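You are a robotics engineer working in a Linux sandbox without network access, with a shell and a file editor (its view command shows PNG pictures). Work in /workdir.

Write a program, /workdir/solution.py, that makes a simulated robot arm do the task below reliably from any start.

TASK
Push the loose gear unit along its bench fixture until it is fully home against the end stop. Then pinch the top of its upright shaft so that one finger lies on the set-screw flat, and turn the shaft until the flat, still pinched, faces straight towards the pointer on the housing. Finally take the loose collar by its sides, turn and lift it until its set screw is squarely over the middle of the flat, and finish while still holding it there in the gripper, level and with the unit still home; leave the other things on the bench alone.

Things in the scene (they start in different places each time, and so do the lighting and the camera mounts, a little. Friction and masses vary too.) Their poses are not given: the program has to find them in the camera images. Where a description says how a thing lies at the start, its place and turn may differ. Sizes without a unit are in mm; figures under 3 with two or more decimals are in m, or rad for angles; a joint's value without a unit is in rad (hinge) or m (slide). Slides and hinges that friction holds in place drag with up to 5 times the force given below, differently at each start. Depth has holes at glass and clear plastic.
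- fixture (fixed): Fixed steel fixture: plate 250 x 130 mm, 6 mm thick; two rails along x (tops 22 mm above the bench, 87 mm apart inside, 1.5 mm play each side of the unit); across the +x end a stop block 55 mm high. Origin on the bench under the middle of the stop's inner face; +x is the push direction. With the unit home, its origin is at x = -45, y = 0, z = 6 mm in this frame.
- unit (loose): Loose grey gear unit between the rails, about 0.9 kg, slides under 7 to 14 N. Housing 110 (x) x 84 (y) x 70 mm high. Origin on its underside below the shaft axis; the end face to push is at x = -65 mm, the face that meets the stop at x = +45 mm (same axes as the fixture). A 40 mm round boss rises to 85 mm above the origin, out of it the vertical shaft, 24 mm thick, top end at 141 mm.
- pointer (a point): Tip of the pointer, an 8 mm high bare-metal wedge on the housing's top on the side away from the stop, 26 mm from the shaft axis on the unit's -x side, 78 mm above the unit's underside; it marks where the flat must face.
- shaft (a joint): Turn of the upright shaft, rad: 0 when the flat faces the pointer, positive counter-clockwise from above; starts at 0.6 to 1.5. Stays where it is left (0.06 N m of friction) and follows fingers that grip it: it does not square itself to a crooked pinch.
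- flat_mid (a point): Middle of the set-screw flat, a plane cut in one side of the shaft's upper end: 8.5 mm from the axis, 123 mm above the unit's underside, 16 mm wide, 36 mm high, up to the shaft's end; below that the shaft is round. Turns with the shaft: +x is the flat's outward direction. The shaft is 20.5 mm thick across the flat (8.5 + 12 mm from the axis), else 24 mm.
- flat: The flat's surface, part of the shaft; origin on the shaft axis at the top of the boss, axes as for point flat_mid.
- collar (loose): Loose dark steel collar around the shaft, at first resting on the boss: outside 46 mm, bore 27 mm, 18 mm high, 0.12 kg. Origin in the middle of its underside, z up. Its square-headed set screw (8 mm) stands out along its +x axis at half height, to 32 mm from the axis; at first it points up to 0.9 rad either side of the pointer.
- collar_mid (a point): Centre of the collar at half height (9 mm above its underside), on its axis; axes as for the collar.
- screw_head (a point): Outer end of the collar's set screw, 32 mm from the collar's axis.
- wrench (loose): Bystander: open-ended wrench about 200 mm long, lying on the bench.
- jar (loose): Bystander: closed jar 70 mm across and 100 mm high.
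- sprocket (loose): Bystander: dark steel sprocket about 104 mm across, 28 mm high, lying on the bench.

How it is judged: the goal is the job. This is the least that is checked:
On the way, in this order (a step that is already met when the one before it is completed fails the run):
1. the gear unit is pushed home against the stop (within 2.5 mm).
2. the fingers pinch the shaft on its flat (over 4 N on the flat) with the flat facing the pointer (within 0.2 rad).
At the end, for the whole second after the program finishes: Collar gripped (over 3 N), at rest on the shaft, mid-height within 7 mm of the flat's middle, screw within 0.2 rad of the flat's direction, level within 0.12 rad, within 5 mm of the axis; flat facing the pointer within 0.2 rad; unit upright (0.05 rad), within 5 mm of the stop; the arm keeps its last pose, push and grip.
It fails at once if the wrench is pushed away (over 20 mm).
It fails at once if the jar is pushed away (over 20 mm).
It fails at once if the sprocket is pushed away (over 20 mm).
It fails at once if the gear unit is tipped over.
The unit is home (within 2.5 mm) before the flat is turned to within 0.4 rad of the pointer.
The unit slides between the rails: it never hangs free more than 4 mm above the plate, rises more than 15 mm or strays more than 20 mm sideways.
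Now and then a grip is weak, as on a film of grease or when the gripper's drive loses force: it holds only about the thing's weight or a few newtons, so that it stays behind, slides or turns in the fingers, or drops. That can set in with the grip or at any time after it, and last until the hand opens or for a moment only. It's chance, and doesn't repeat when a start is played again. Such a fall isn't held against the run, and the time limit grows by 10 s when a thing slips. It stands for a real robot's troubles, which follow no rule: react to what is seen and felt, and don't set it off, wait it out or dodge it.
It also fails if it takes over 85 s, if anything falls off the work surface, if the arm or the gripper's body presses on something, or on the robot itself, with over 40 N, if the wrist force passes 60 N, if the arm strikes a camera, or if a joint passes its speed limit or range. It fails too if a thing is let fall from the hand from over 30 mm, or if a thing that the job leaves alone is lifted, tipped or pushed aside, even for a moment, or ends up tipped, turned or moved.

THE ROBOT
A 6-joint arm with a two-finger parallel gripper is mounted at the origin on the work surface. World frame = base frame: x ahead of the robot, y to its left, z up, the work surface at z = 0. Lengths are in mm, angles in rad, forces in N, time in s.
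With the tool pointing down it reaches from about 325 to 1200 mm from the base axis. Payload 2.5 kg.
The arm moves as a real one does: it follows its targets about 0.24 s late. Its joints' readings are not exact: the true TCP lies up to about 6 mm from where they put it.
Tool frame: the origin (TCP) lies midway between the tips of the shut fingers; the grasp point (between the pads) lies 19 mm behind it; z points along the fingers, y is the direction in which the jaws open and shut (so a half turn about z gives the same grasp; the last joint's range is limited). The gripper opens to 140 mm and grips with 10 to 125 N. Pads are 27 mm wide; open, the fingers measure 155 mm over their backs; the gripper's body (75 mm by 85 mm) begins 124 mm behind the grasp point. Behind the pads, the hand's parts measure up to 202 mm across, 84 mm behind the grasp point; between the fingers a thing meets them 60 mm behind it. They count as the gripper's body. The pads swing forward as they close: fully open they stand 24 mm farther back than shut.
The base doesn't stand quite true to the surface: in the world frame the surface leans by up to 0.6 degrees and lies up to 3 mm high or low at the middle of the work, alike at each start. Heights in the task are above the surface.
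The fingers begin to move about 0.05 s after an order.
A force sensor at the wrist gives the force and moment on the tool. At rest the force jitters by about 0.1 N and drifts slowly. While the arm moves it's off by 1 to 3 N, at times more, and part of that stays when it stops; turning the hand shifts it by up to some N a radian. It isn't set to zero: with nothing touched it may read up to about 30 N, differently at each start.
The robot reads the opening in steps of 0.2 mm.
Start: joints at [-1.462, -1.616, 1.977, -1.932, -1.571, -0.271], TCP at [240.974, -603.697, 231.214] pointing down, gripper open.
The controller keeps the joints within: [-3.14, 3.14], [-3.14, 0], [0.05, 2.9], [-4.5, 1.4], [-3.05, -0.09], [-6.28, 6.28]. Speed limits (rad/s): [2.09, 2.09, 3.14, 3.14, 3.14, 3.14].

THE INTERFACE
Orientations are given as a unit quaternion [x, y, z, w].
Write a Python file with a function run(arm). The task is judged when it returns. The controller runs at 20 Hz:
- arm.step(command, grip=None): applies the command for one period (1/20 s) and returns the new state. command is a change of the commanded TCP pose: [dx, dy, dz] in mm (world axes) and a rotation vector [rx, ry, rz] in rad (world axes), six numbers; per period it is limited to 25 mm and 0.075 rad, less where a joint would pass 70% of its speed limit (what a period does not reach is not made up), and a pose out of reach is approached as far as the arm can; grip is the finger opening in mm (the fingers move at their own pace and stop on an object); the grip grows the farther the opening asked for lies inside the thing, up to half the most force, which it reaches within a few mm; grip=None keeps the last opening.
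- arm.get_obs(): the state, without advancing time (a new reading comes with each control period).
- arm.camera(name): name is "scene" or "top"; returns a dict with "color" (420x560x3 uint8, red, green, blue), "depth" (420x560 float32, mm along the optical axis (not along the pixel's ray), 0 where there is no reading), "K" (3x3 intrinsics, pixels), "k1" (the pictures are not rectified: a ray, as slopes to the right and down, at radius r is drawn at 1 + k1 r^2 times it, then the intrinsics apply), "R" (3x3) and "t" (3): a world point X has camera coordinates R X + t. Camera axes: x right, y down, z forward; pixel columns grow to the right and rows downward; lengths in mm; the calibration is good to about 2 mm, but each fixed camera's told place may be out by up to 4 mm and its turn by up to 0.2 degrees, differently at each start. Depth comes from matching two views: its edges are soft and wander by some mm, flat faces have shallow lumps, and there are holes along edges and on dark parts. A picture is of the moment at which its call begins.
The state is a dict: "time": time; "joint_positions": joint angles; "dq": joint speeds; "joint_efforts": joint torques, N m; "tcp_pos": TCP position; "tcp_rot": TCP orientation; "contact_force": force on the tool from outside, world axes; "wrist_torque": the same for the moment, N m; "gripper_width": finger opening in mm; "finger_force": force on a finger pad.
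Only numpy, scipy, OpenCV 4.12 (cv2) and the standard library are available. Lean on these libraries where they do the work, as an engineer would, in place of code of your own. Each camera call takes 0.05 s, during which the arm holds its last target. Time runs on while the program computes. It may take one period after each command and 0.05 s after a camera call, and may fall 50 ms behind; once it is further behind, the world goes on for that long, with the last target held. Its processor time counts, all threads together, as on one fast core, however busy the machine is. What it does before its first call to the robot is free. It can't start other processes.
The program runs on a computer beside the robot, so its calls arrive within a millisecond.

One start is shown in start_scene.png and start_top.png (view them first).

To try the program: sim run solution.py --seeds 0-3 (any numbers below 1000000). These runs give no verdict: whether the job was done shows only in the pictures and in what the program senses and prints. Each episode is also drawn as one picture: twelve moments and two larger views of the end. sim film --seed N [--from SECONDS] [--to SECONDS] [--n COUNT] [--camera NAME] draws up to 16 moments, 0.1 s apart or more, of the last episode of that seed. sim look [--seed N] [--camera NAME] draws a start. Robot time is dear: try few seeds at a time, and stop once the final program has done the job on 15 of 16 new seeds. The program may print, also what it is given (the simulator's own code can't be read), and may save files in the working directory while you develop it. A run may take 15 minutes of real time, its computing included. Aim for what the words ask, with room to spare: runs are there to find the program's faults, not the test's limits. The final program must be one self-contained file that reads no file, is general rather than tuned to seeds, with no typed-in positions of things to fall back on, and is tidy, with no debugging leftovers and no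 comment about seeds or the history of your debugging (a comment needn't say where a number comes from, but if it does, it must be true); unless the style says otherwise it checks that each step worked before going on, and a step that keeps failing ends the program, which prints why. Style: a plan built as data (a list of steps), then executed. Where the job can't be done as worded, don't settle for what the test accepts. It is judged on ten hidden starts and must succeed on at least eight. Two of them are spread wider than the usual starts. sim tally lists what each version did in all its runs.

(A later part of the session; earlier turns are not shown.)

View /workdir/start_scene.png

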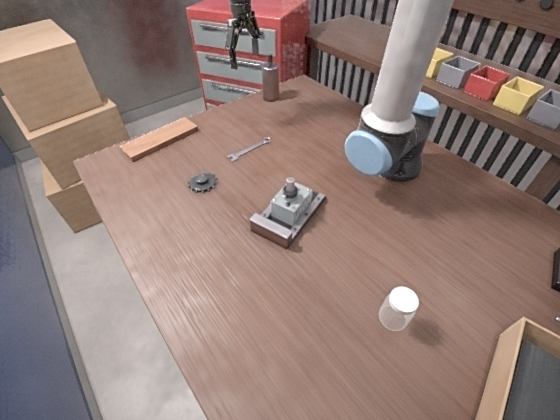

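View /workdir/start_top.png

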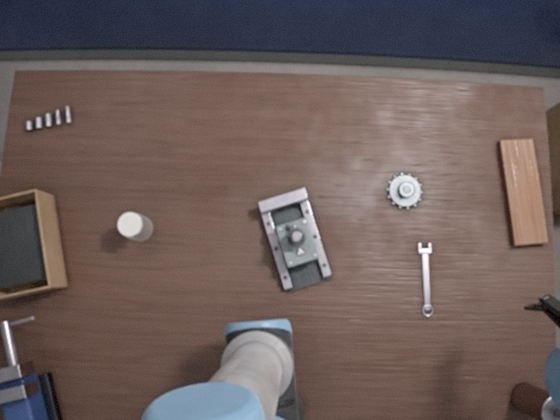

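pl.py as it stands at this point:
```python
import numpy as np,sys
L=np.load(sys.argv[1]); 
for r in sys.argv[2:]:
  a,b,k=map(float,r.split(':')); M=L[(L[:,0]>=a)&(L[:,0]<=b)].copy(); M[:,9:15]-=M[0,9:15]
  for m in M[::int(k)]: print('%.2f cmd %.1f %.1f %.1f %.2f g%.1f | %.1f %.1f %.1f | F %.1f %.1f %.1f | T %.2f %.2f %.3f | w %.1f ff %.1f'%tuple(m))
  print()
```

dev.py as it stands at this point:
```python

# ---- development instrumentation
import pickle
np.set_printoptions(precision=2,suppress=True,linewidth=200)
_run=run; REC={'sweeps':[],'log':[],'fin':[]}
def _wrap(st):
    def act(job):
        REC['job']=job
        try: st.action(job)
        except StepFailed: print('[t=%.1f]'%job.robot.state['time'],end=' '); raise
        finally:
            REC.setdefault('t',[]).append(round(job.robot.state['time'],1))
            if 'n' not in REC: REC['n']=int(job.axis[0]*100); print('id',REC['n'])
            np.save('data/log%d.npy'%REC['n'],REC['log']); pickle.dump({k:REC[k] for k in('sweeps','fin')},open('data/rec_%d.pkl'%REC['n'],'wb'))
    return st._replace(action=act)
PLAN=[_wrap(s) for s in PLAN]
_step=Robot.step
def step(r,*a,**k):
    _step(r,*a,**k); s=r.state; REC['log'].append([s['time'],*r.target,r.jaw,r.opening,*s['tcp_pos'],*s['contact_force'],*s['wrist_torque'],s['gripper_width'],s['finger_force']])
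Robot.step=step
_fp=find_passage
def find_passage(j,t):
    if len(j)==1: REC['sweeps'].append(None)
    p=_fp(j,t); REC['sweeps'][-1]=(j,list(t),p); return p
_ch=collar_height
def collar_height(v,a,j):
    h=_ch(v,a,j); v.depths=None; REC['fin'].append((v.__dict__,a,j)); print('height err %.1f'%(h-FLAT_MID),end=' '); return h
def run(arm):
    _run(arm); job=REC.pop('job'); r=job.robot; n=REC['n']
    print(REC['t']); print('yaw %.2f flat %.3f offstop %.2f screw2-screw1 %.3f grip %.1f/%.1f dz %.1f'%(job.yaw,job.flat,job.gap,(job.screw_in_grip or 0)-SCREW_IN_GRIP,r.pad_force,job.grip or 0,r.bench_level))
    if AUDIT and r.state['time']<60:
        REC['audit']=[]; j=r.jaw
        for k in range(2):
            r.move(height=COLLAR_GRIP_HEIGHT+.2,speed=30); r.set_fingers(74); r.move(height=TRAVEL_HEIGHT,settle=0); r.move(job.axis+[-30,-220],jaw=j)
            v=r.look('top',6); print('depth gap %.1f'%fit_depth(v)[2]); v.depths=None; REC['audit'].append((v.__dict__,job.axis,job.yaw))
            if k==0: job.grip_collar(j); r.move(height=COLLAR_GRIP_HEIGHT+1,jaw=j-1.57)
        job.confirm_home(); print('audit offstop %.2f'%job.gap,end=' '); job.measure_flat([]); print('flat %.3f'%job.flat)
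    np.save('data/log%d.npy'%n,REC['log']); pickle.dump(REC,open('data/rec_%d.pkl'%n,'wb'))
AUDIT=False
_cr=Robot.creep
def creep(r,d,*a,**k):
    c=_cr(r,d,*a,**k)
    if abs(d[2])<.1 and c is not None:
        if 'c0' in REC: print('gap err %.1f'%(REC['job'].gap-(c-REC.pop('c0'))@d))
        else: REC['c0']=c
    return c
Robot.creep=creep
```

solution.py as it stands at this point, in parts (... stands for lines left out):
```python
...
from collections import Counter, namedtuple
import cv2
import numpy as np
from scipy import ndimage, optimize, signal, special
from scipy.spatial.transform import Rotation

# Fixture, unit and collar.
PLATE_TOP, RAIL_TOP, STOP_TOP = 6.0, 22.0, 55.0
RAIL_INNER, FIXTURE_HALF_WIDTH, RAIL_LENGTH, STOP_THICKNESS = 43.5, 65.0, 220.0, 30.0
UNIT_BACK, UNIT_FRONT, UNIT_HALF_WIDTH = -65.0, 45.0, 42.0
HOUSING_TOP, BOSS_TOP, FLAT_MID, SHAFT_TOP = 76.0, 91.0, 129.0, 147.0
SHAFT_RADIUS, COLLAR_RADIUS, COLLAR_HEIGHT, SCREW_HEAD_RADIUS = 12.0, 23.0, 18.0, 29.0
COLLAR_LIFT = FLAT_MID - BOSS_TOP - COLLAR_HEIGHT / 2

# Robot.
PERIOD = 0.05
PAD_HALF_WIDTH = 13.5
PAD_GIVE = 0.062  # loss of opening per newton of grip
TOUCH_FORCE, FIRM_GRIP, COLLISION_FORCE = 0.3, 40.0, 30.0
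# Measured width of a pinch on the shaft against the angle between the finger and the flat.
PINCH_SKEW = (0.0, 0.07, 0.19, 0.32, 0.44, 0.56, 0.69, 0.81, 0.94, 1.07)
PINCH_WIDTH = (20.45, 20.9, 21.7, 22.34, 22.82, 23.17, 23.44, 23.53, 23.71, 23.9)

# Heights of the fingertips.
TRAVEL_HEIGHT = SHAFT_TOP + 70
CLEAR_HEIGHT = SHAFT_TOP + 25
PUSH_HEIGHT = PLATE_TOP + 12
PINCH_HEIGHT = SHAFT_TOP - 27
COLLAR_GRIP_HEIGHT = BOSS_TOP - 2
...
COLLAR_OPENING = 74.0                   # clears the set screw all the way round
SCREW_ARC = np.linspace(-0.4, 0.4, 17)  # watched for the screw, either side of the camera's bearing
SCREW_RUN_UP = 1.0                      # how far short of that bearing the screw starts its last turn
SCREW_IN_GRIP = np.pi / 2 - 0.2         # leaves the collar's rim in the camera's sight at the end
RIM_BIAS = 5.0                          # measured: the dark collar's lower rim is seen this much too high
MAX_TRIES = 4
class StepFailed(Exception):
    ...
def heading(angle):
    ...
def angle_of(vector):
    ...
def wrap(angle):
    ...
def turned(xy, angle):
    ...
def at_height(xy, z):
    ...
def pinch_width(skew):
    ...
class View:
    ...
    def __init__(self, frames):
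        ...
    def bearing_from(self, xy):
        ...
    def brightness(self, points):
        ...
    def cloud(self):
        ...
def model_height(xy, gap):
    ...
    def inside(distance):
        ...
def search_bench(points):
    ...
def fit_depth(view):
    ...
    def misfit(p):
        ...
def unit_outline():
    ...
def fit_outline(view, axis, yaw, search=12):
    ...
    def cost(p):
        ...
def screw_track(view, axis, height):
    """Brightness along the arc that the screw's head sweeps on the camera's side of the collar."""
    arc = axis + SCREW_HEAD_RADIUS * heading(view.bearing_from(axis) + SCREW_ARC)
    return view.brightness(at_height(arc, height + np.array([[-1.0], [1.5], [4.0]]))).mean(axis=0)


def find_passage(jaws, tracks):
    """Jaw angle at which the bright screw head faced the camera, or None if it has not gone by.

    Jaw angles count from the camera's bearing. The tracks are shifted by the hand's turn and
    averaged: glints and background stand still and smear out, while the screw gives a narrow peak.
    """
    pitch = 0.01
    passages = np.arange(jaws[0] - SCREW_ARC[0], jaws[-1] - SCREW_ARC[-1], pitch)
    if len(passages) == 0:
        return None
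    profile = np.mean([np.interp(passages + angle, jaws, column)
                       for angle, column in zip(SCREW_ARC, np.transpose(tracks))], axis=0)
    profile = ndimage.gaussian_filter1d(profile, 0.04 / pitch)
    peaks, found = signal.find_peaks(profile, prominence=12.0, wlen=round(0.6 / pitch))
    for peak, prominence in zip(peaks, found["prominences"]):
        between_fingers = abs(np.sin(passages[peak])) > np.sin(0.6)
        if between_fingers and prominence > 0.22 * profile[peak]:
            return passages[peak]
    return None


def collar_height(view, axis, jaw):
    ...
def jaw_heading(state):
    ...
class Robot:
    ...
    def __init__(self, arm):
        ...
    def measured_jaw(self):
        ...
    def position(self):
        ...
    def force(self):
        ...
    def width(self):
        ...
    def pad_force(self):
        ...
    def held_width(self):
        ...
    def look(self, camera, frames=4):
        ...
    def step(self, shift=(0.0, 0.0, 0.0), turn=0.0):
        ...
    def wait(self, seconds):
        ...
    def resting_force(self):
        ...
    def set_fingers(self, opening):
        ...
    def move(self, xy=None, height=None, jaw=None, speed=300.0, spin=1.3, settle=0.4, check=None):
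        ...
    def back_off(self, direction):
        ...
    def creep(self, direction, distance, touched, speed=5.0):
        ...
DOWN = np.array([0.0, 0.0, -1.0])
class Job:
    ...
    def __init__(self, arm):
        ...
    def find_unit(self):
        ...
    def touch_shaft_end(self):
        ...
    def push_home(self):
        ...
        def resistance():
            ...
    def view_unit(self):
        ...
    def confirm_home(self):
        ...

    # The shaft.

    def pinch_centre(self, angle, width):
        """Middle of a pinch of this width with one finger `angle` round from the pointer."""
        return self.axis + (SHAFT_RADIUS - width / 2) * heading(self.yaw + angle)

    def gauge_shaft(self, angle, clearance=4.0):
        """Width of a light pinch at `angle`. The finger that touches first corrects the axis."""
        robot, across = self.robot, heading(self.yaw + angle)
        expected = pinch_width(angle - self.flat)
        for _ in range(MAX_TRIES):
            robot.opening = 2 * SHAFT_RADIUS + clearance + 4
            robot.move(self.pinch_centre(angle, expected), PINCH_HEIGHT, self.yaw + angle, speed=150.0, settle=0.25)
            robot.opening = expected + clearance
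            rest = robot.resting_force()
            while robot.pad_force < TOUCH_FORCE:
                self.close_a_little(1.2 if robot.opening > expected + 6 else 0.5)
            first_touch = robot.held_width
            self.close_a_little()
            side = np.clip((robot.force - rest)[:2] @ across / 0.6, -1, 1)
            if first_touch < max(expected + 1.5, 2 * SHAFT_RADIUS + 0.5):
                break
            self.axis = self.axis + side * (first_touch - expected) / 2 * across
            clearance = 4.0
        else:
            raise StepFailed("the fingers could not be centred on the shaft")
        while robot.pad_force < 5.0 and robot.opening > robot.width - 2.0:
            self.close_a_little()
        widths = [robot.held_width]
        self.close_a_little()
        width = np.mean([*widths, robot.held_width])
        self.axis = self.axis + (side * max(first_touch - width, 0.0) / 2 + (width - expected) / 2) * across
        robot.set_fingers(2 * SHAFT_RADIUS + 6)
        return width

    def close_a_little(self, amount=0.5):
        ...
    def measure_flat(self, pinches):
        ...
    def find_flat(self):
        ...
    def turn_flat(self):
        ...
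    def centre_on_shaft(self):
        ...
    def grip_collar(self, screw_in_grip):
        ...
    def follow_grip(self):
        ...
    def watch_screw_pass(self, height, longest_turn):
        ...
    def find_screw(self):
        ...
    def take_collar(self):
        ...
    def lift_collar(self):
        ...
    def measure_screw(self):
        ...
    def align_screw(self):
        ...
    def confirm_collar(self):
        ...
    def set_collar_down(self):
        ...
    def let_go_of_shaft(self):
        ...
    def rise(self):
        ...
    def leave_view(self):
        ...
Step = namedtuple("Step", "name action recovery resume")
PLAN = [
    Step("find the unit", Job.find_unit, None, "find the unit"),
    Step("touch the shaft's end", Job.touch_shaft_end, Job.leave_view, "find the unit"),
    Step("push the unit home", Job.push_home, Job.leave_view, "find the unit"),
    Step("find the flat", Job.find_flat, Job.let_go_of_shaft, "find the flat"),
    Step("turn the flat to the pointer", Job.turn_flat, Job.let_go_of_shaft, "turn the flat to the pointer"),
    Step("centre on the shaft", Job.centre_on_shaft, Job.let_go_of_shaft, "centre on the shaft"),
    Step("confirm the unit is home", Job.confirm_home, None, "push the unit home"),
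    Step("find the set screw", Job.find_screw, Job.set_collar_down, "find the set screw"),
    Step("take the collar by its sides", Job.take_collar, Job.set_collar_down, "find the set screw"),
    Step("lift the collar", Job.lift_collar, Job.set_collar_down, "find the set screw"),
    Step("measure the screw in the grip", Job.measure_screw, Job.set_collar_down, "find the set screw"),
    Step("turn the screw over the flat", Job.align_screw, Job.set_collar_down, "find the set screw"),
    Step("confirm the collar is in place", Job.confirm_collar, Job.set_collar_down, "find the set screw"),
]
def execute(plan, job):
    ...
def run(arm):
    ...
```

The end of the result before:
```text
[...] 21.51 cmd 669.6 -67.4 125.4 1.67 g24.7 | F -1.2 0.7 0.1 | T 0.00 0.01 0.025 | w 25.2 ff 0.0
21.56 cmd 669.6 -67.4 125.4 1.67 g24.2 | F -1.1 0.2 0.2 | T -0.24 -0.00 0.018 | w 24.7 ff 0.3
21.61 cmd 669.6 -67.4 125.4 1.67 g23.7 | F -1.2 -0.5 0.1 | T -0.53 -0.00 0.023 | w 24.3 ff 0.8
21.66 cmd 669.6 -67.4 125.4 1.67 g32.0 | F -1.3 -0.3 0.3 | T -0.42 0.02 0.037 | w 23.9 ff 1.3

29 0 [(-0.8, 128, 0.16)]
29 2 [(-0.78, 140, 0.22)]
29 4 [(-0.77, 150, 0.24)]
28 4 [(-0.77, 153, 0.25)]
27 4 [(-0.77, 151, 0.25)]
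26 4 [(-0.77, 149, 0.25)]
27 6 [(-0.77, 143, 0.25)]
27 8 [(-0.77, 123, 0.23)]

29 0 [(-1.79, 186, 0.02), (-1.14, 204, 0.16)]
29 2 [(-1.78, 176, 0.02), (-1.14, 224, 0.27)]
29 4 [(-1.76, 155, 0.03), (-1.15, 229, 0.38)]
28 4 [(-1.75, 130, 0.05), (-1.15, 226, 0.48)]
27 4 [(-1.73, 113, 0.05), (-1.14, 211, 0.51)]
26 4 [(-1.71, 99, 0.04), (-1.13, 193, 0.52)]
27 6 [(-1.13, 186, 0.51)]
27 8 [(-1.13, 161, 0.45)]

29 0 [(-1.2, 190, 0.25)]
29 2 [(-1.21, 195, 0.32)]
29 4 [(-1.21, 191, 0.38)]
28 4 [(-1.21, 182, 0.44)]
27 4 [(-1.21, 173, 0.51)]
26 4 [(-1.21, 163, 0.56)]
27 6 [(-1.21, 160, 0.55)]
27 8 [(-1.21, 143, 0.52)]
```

```bash
cd /workdir; python3 - <<'E'
s=open('solution.py').read()
def rep(a,b):
    global s
    assert s.count(a)==1,(a,s.count(a)); s=s.replace(a,b)
def between(a,b,new):
    global s
    i=s.index(a); j=s.index(b,i); s=s[:i]+new+s[j:]
rep("12.0, 23.0, 18.0, 29.0","12.0, 23.0, 18.0, 27.0")
rep("[[-1.0], [1.5], [4.0]]","[[3.5], [5.5]]")
rep("arc that the screw's head sweeps on the camera's side of the collar","arc that the top of the screw's head sweeps on the camera's side")
rep('''        between_fingers = abs(np.sin(passages[peak])) > np.sin(0.6)
        if between_fingers and prominence > 0.22 * profile[peak]:
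''','''        # The fingers' edges give faint peaks of their own.
        from_finger = np.arcsin(abs(np.sin(passages[peak])))
        if from_finger > 0.6 and prominence / profile[peak] > (0.14 if from_finger > 0.8 else 0.22):
''')
rep('''PAD_GIVE = 0.062  # loss of opening per newton of grip
''','''PAD_GIVE = 0.062  # loss of opening per newton of grip
WIDTH_LAG = 0.5   # how much too wide the opening reads while the fingers close slowly
''')
between("    def gauge_shaft","        while robot.pad_force < 5.0 and",'''    def close_until_touch(self, expected):
        """Close slowly until a finger touches. Returns the opening then and the force along the jaw line."""
        robot = self.robot
        forces = [robot.resting_force()] * 3
        while robot.pad_force < TOUCH_FORCE:
            self.close_a_little(1.2 if robot.opening > expected + 6 else 0.5)
            forces.append(robot.force)
        opening = robot.held_width - WIDTH_LAG
        self.close_a_little()
        push = (forces[-1] + robot.force) / 2 - np.mean(forces[-6:-2], axis=0)
        return opening, push[:2] @ heading(robot.jaw)

    def gauge_shaft(self, angle, clearance=4.0):
        """Width of a light pinch at `angle`. The finger that touches first corrects the axis."""
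        robot, across = self.robot, heading(self.yaw + angle)
        expected = pinch_width(angle - self.flat)
        robot.opening = 2 * SHAFT_RADIUS + clearance + 4
        for _ in range(MAX_TRIES):
            robot.move(self.pinch_centre(angle, expected), PINCH_HEIGHT, self.yaw + angle, speed=150.0, settle=0.25)
            robot.opening = expected + clearance
            first_touch, push = self.close_until_touch(expected)
            if first_touch < max(expected + 2.0, 2 * SHAFT_RADIUS + 0.7):
                break
            self.axis = self.axis + np.sign(push) * (first_touch - expected) / 2 * across
            robot.opening, clearance = first_touch + 4, 5.0
        else:
            raise StepFailed("the fingers could not be centred on the shaft")
''')
rep('''        self.axis = self.axis + (side *''','''        side = np.clip(push / 0.6, -1, 1)
        self.axis = self.axis + (side *''')
open('solution.py','w').write(s)
s=open('dev.py').read()
rep("job.grip_collar(j); r.move(height=COLLAR_GRIP_HEIGHT+1,jaw=j-1.57)","r.move(job.axis,settle=.2); r.move(height=COLLAR_GRIP_HEIGHT,speed=200); r.set_fingers(48); r.set_fingers(40); r.move(height=COLLAR_GRIP_HEIGHT+1,jaw=j-1.57)")
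rep("r.move(height=COLLAR_GRIP_HEIGHT+.2,speed=30); r.set_fingers(74);","job.set_collar_down();")
rep("<60:","<57:")
open('dev.py','w').write(s)
E
rm data/rec_*; (cat solution.py dev.py; echo AUDIT=True) > t.py; sim run t.py --seeds 22-25; python3 v4.py $(ls data/rec_* | sed 's/.*_//;s/.pkl//') | grep sweep
```

View /workdir/a.png

```text
seed 22: ran (72.25 s, 0.4 s of it while the program computed)
  peaks (forces smoothed over 0.04 s; joint_speed as a share of its limit): {'wrist_N': 20.17, 'joint_speed': 0.48}
  printed:
    id 60740
    gap err -0.6
    height err 0.2 height err 0.2 Done: holding the collar with its set screw over the flat.
    [0.0, 4.7, 16.5, 24.1, 30.1, 32.8, 33.8, 41.1, 42.8, 43.7, 47.9, 50.1, 50.9]
    yaw 0.10 flat 0.010 offstop 0.02 screw2-screw1 0.004 grip 61.9/61.7 dz 5.4
    depth gap 3.0
    depth gap 1.5
    audit offstop 0.13 flat 0.010
seed 23: ran (73.18 s, 0.38 s of it while the program computed)
  peaks (forces smoothed over 0.04 s; joint_speed as a share of its limit): {'wrist_N': 22.86, 'joint_speed': 0.49}
  printed:
    id 60835
    gap err 1.4
    [t=42.2] Trying again to lift the collar: the grip on the collar fell from 45 to 21 N
    height err 0.8 height err 0.8 Done: holding the collar with its set screw over the flat.
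    [0.0, 5.2, 16.1, 23.1, 29.3, 32.0, 33.0, 40.6, 42.1, 42.2, 42.9, 44.4, 45.2, 49.1, 51.1, 51.9]
    yaw -0.27 flat 0.005 offstop 0.32 screw2-screw1 0.233 grip 54.8/55.0 dz 4.6
    depth gap 1.5
    depth gap 1.5
    audit offstop 0.34 flat 0.010
seed 24: ran (74.23 s, 0.33 s of it while the program computed)
  peaks (forces smoothed over 0.04 s; joint_speed as a share of its limit): {'wrist_N': 19.44, 'joint_speed': 0.49}
  printed:
    id 52925
    gap err -0.3
    [t=36.7] Trying again to find the set screw: the grip on the collar fell from 62 to 54 N
    height err -1.1 height err -1.1 Done: holding the collar with its set screw over the flat.
    [0.0, 4.6, 16.2, 23.3, 29.5, 32.2, 33.2, 36.7, 42.7, 44.8, 45.6, 49.8, 52.1, 52.8]
    yaw 0.01 flat 0.000 offstop -0.11 screw2-screw1 -0.016 grip 61.9/61.5 dz 5.6
    depth gap 1.0
    depth gap 0.1
    audit offstop -0.17 flat 0.005
seed 25: ran (70.86 s, 0.36 s of it while the program computed)
  peaks (forces smoothed over 0.04 s; joint_speed as a share of its limit): {'wrist_N': 25.66, 'joint_speed': 0.48}
  printed:
    id 45341
    gap err -1.8
    height err 0.3 height err 0.2 Done: holding the collar with its set screw over the flat.
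    [0.0, 4.2, 17.1, 22.2, 29.1, 31.8, 32.8, 39.6, 41.5, 42.4, 46.6, 48.7, 49.4]
    yaw -0.09 flat 0.005 offstop -0.38 screw2-screw1 0.023 grip 61.9/61.5 dz 6.6
    depth gap -1.1
    depth gap -0.8
    audit offstop -0.40 flat 0.010
seed 22 drawn, picture: /workdir/pics/film_38_22.png
seed 23 drawn, picture: /workdir/pics/film_38_23.png
seed 24 drawn, picture: /workdir/pics/film_38_24.png
seed 25 drawn, picture: /workdir/pics/film_38_25.png
4 run
  sweep -3.26 -1.51 -2.07549161596477 contrast 0.17
  sweep -2.34 -0.8 -1.3942209427909888 contrast 0.36
  sweep -3.28 -1.72 -2.2717171738311976 contrast 0.04
  sweep -2.34 -0.8 -1.354452545892357 contrast 0.07
  sweep -3.26 -1.23 -1.7756965288985187 contrast 0.01
  sweep -2.34 -0.8 -1.3744995327274403 contrast 0.26
  sweep -3.25 -0.88 -1.4538136971776439 contrast 0.22
  sweep -2.34 -1.01 -1.6040749720936027 contrast 0.31
```

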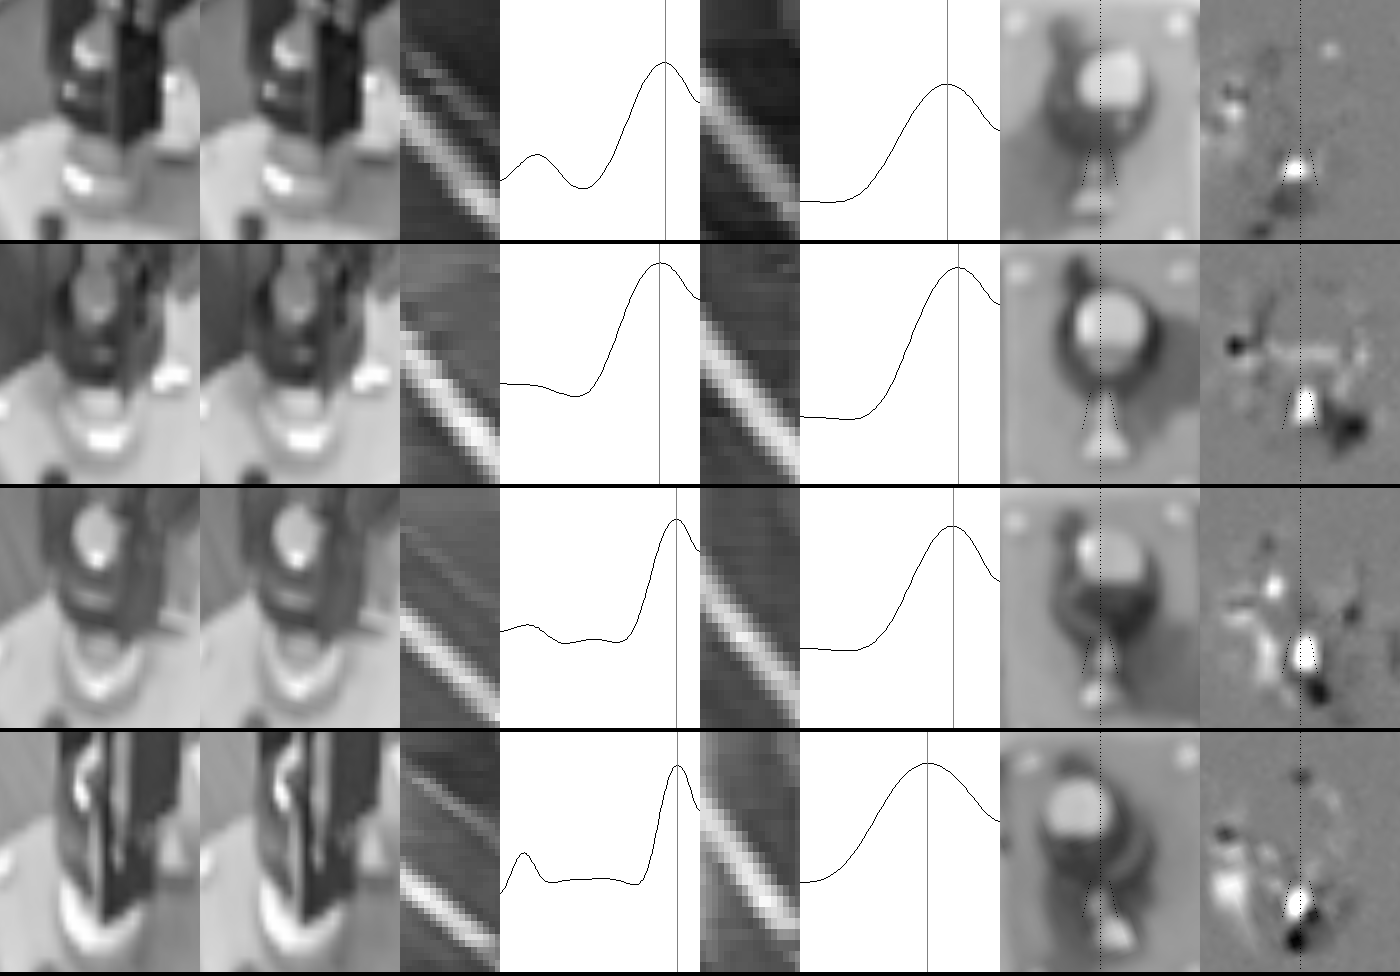

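```bash
cd /workdir; f(){ python3 pl.py "$@" | sed 's/| [^F|]*| F/| F/'; }; f data/log60835.npy 40:44.6:2; f data/log52925.npy 35.9:37.4:1; python3 - <<'E'
import numpy as np,glob
for n in (60740,60835,52925,45341,54716,59737,50428):
    L=np.load(f'data/log{n}.npy'); m=(L[:,5]==40)&(L[:,-1]>1); i=np.flatnonzero(m)
    for seg in np.split(i,np.flatnonzero(np.diff(i)>1)+1):
        if len(seg)>8: f=L[seg[5:],-1]; print(n,L[seg[0],0].round(1),f[0].round(1),f.min().round(1),f.max().round(1))
E
```

```text
40.00 cmd 656.4 112.0 94.4 0.17 g40.0 | F 0.0 0.0 0.0 | T 0.00 0.00 0.000 | w 42.3 ff 61.9
40.10 cmd 656.4 112.0 93.9 0.17 g40.0 | F -0.5 -0.1 1.5 | T 0.03 0.06 0.024 | w 42.3 ff 61.9
40.20 cmd 656.4 112.0 93.6 0.17 g40.0 | F -1.0 0.9 4.8 | T 0.10 0.26 0.061 | w 42.3 ff 62.2
40.30 cmd 656.4 112.0 93.6 0.17 g40.0 | F -1.6 0.2 7.8 | T 0.12 0.44 0.054 | w 42.3 ff 62.4
40.40 cmd 656.4 112.0 93.6 0.17 g74.0 | F -1.6 0.9 8.9 | T 0.12 0.52 0.065 | w 42.3 ff 62.5
40.50 cmd 656.4 112.0 93.6 0.17 g74.0 | F -0.4 0.2 2.3 | T -0.01 0.01 0.073 | w 64.8 ff 0.0
40.60 cmd 656.4 112.0 93.6 0.17 g74.0 | F -0.3 0.3 2.1 | T -0.01 0.00 0.078 | w 74.0 ff 0.0
40.70 cmd 656.4 112.0 93.6 0.18 g74.0 | F -0.1 0.2 2.0 | T -0.00 -0.01 0.081 | w 74.0 ff 0.0
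40.80 cmd 656.4 112.0 93.6 0.21 g74.0 | F -0.3 -0.1 2.0 | T -0.01 0.00 0.079 | w 74.0 ff 0.0
40.90 cmd 656.4 112.0 93.6 0.24 g74.0 | F -0.5 0.4 2.0 | T -0.02 -0.00 0.104 | w 74.0 ff 0.0
41.00 cmd 656.4 112.0 93.6 0.24 g74.0 | F -0.7 -0.1 2.0 | T 0.00 0.00 0.100 | w 74.0 ff 0.0
41.10 cmd 656.4 112.0 93.6 0.24 g74.0 | F -0.6 0.3 1.7 | T -0.01 0.00 0.130 | w 74.0 ff 0.0
41.20 cmd 656.4 112.0 93.6 0.24 g74.0 | F -0.3 0.3 1.8 | T -0.00 -0.00 0.123 | w 74.0 ff 0.0
41.30 cmd 656.4 112.0 93.6 0.24 g74.0 | F -0.5 -0.0 2.3 | T -0.01 -0.01 0.143 | w 74.0 ff 0.0
41.40 cmd 656.4 112.0 93.6 0.24 g58.0 | F -0.6 0.4 2.1 | T -0.01 -0.01 0.138 | w 64.1 ff 0.0
41.50 cmd 656.4 112.0 93.6 0.24 g58.0 | F -0.5 0.2 2.3 | T -0.01 -0.01 0.146 | w 58.0 ff 0.0
41.60 cmd 656.4 112.0 93.6 0.24 g54.0 | F -0.4 0.3 2.1 | T -0.01 -0.00 0.131 | w 56.0 ff 0.0
41.70 cmd 656.4 112.0 93.6 0.24 g50.0 | F -0.6 0.3 2.5 | T 0.00 -0.01 0.143 | w 52.0 ff 0.0
41.80 cmd 656.4 112.0 93.6 0.24 g48.0 | F -0.5 0.3 2.3 | T -0.01 -0.01 0.142 | w 48.1 ff 0.0
41.90 cmd 656.4 112.0 93.6 0.24 g40.0 | F -0.6 0.3 2.4 | T 0.01 -0.01 0.138 | w 47.9 ff 0.0
42.00 cmd 656.4 112.0 93.6 0.24 g40.0 | F -0.1 0.7 8.1 | T 0.05 -0.04 0.140 | w 42.7 ff 61.8
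42.10 cmd 656.4 112.0 93.6 0.24 g40.0 | F -0.8 0.9 4.3 | T -0.00 0.22 0.211 | w 42.5 ff 44.8
42.20 cmd 656.4 112.0 94.2 0.24 g40.0 | F -0.2 0.5 3.4 | T -0.04 -0.11 0.169 | w 43.6 ff 20.7
42.30 cmd 656.4 112.0 94.2 0.24 g40.0 | F -0.3 0.1 2.0 | T -0.02 -0.06 0.148 | w 43.9 ff 18.2
42.40 cmd 656.4 112.0 94.2 0.24 g40.0 | F -0.7 0.6 1.1 | T -0.03 -0.02 0.145 | w 43.9 ff 18.0
42.50 cmd 656.4 112.0 94.2 0.24 g40.0 | F -0.3 0.6 1.0 | T -0.02 -0.03 0.140 | w 43.9 ff 18.0
42.60 cmd 656.4 112.0 93.7 0.24 g40.0 | F -0.4 0.6 1.0 | T 0.00 -0.02 0.143 | w 43.9 ff 18.0
42.70 cmd 656.4 112.0 93.7 0.24 g74.0 | F -0.5 0.6 2.3 | T -0.03 0.00 0.148 | w 53.8 ff 0.0
42.80 cmd 656.4 112.0 93.7 0.24 g74.0 | F -0.6 0.7 1.9 | T -0.01 -0.02 0.136 | w 73.6 ff 0.0
42.90 cmd 656.4 112.0 93.7 0.24 g74.0 | F -0.7 0.8 2.0 | T 0.00 -0.00 0.152 | w 74.0 ff 0.0
43.00 cmd 656.4 112.0 93.7 0.24 g74.0 | F -0.8 0.6 2.0 | T -0.01 -0.01 0.148 | w 74.0 ff 0.0
43.10 cmd 656.4 112.0 93.6 0.24 g74.0 | F -0.7 0.4 1.9 | T -0.01 -0.01 0.139 | w 74.0 ff 0.0
43.20 cmd 656.4 112.0 93.6 0.24 g74.0 | F -0.6 0.5 2.1 | T -0.00 -0.03 0.149 | w 74.0 ff 0.0
43.30 cmd 656.4 112.0 93.6 0.24 g74.0 | F -0.6 0.4 1.8 | T 0.01 -0.02 0.148 | w 74.0 ff 0.0
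43.40 cmd 656.4 112.0 93.6 0.24 g74.0 | F -0.9 0.4 1.9 | T -0.02 -0.01 0.149 | w 74.0 ff 0.0
43.50 cmd 656.4 112.0 93.6 0.24 g74.0 | F -0.6 0.6 2.0 | T -0.01 -0.01 0.152 | w 74.0 ff 0.0
43.60 cmd 656.4 112.0 93.6 0.24 g58.0 | F -0.6 0.7 2.0 | T -0.01 -0.01 0.146 | w 64.1 ff 0.0
43.70 cmd 656.4 112.0 93.6 0.24 g58.0 | F -0.7 0.7 2.1 | T -0.02 -0.02 0.159 | w 58.0 ff 0.0
43.80 cmd 656.4 112.0 93.6 0.24 g54.0 | F -0.7 0.2 2.1 | T -0.02 -0.01 0.132 | w 56.0 ff 0.0
43.90 cmd 656.4 112.0 93.6 0.24 g50.0 | F -0.7 0.5 2.2 | T 0.00 -0.02 0.137 | w 52.0 ff 0.0
44.00 cmd 656.4 112.0 93.6 0.24 g48.0 | F -0.7 0.5 2.1 | T -0.01 -0.01 0.157 | w 48.1 ff 0.0
44.10 cmd 656.4 112.0 93.6 0.24 g40.0 | F -0.9 0.6 2.1 | T -0.01 -0.01 0.135 | w 47.9 ff 0.0
44.20 cmd 656.4 112.0 93.6 0.24 g40.0 | F -0.7 0.1 6.9 | T 0.04 0.08 0.130 | w 42.1 ff 55.0
44.30 cmd 656.4 112.0 93.6 0.24 g40.0 | F -0.8 0.1 6.8 | T 0.02 0.07 0.124 | w 42.1 ff 55.0
44.40 cmd 656.4 112.0 94.2 0.24 g40.0 | F -0.6 0.2 6.7 | T 0.03 0.05 0.134 | w 42.1 ff 55.0
44.50 cmd 656.4 112.0 97.2 0.24 g40.0 | F -0.3 -0.0 1.9 | T -0.02 -0.06 0.117 | w 42.1 ff 54.8
44.60 cmd 656.4 112.0 102.1 0.24 g40.0 | F -0.7 0.7 -0.0 | T -0.02 -0.00 0.137 | w 42.1 ff 54.8

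35.92 cmd 586.8 -37.9 95.6 -1.78 g40.0 | F 0.0 0.0 0.0 | T 0.00 0.00 0.000 | w 42.7 ff 61.7
35.98 cmd 586.8 -37.9 95.6 -1.84 g40.0 | F 0.2 0.3 -1.3 | T -0.01 -0.01 -0.004 | w 42.7 ff 61.7
36.02 cmd 586.8 -37.9 95.6 -1.90 g40.0 | F -0.6 -0.5 -0.5 | T -0.03 -0.01 0.003 | w 42.7 ff 61.7
36.08 cmd 586.8 -37.9 95.6 -1.96 g40.0 | F -0.2 0.8 -1.3 | T -0.02 -0.02 0.001 | w 42.7 ff 61.7
36.12 cmd 586.8 -37.9 95.6 -2.03 g40.0 | F 0.9 0.2 -1.0 | T -0.04 -0.01 -0.015 | w 42.7 ff 61.7
36.17 cmd 586.8 -37.9 95.6 -2.09 g40.0 | F 1.3 0.3 -1.2 | T -0.06 -0.01 -0.007 | w 42.7 ff 61.7
36.23 cmd 586.8 -37.9 95.6 -2.15 g40.0 | F 0.5 0.3 -1.3 | T -0.05 0.01 -0.037 | w 42.7 ff 61.7
36.27 cmd 586.8 -37.9 95.6 -2.21 g40.0 | F 0.9 -0.2 -1.0 | T -0.09 0.01 -0.014 | w 42.7 ff 61.7
36.33 cmd 586.8 -37.9 95.6 -2.26 g40.0 | F 0.0 0.9 -1.5 | T -0.10 0.02 -0.018 | w 42.7 ff 61.7
36.38 cmd 586.8 -37.9 95.6 -2.29 g40.0 | F 0.3 0.5 -1.2 | T -0.09 0.02 -0.045 | w 42.7 ff 61.7
36.42 cmd 586.8 -37.9 95.6 -2.30 g40.0 | F -0.5 -0.3 -1.0 | T -0.11 0.03 -0.027 | w 42.7 ff 61.7
36.48 cmd 586.8 -37.9 95.6 -2.30 g40.0 | F -0.1 0.1 -1.5 | T -0.12 0.04 -0.042 | w 42.7 ff 61.7
36.52 cmd 586.8 -37.9 95.6 -2.30 g40.0 | F -0.0 0.2 -1.4 | T -0.12 0.07 -0.022 | w 42.7 ff 61.7
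36.58 cmd 586.8 -37.9 95.6 -2.30 g40.0 | F 0.1 0.6 -1.5 | T -0.13 0.06 -0.028 | w 42.7 ff 61.7
36.62 cmd 586.8 -37.9 95.6 -2.30 g40.0 | F 0.4 -0.1 0.8 | T -0.15 0.15 -0.139 | w 42.7 ff 57.0
36.67 cmd 586.8 -37.9 95.6 -2.23 g40.0 | F -0.0 -0.4 -0.4 | T -0.20 -0.01 -0.018 | w 42.1 ff 54.2
36.73 cmd 586.8 -37.9 95.6 -2.23 g40.0 | F 0.1 -0.4 0.2 | T -0.19 -0.00 -0.036 | w 42.1 ff 54.4
36.77 cmd 586.8 -37.9 95.6 -2.23 g40.0 | F -0.0 -0.1 0.4 | T -0.07 0.19 -0.030 | w 42.1 ff 54.4
36.83 cmd 586.8 -37.9 95.6 -2.23 g40.0 | F -0.5 -0.3 0.4 | T -0.07 0.20 -0.030 | w 42.1 ff 54.4
36.88 cmd 586.8 -37.9 95.6 -2.23 g40.0 | F -0.4 -0.4 0.6 | T -0.07 0.21 -0.052 | w 42.1 ff 54.4
36.92 cmd 586.8 -37.9 95.6 -2.23 g40.0 | F -0.8 0.0 0.5 | T -0.09 0.18 -0.039 | w 42.1 ff 54.4
36.98 cmd 586.8 -37.9 95.6 -2.23 g40.0 | F -0.7 -0.3 1.0 | T -0.08 0.18 -0.030 | w 42.1 ff 54.4
37.02 cmd 586.8 -37.9 95.6 -2.23 g40.0 | F -0.2 -0.4 0.9 | T -0.08 0.19 -0.036 | w 42.1 ff 54.4
37.08 cmd 586.8 -37.9 95.1 -2.23 g40.0 | F -0.2 -0.1 0.8 | T -0.08 0.20 -0.057 | w 42.1 ff 54.4
37.12 cmd 586.8 -37.9 94.6 -2.23 g40.0 | F -0.2 -0.4 2.4 | T -0.03 0.31 -0.025 | w 42.1 ff 54.5
37.17 cmd 586.8 -37.9 94.6 -2.23 g74.0 | F -0.5 0.3 4.8 | T -0.02 0.52 -0.035 | w 42.1 ff 54.7
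37.23 cmd 586.8 -37.9 94.6 -2.23 g74.0 | F 0.2 -0.3 -0.3 | T -0.12 0.06 -0.008 | w 52.0 ff 0.0
37.27 cmd 586.8 -37.9 94.6 -2.23 g74.0 | F -0.1 -0.1 -0.7 | T -0.10 0.05 -0.018 | w 64.4 ff 0.0
37.33 cmd 586.8 -37.9 94.6 -2.23 g74.0 | F 0.0 -0.3 -0.2 | T -0.12 0.06 -0.024 | w 73.3 ff 0.0
37.38 cmd 586.8 -37.9 94.6 -2.23 g74.0 | F 0.0 -0.3 -0.6 | T -0.13 0.06 -0.021 | w 74.0 ff 0.0

60740 35.8 61.4 61.4 62.5
60740 42.6 61.7 61.5 61.9
60740 59.4 61.6 10.4 61.6
60835 35.0 61.2 61.2 62.5
60835 42.0 20.7 18.0 20.7
60835 44.2 55.0 54.8 55.0
60835 60.4 54.9 54.7 54.9
52925 35.3 61.6 54.2 61.7
52925 38.7 55.2 54.9 55.6
52925 44.6 61.5 61.4 61.9
52925 61.3 61.4 61.3 61.7
45341 34.8 61.2 61.2 62.5
45341 41.3 61.5 61.3 61.9
45341 58.0 61.4 61.3 61.7
54716 36.3 55.5 55.2 55.8
54716 44.6 61.4 61.3 62.3
54716 57.7 61.5 53.8 61.7
59737 37.3 61.9 61.6 62.3
59737 46.0 61.8 61.5 62.2
59737 58.8 61.8 61.5 62.3
50428 36.8 60.4 60.1 61.2
50428 47.2 61.5 61.4 62.2
50428 60.5 61.5 61.3 62.3
```

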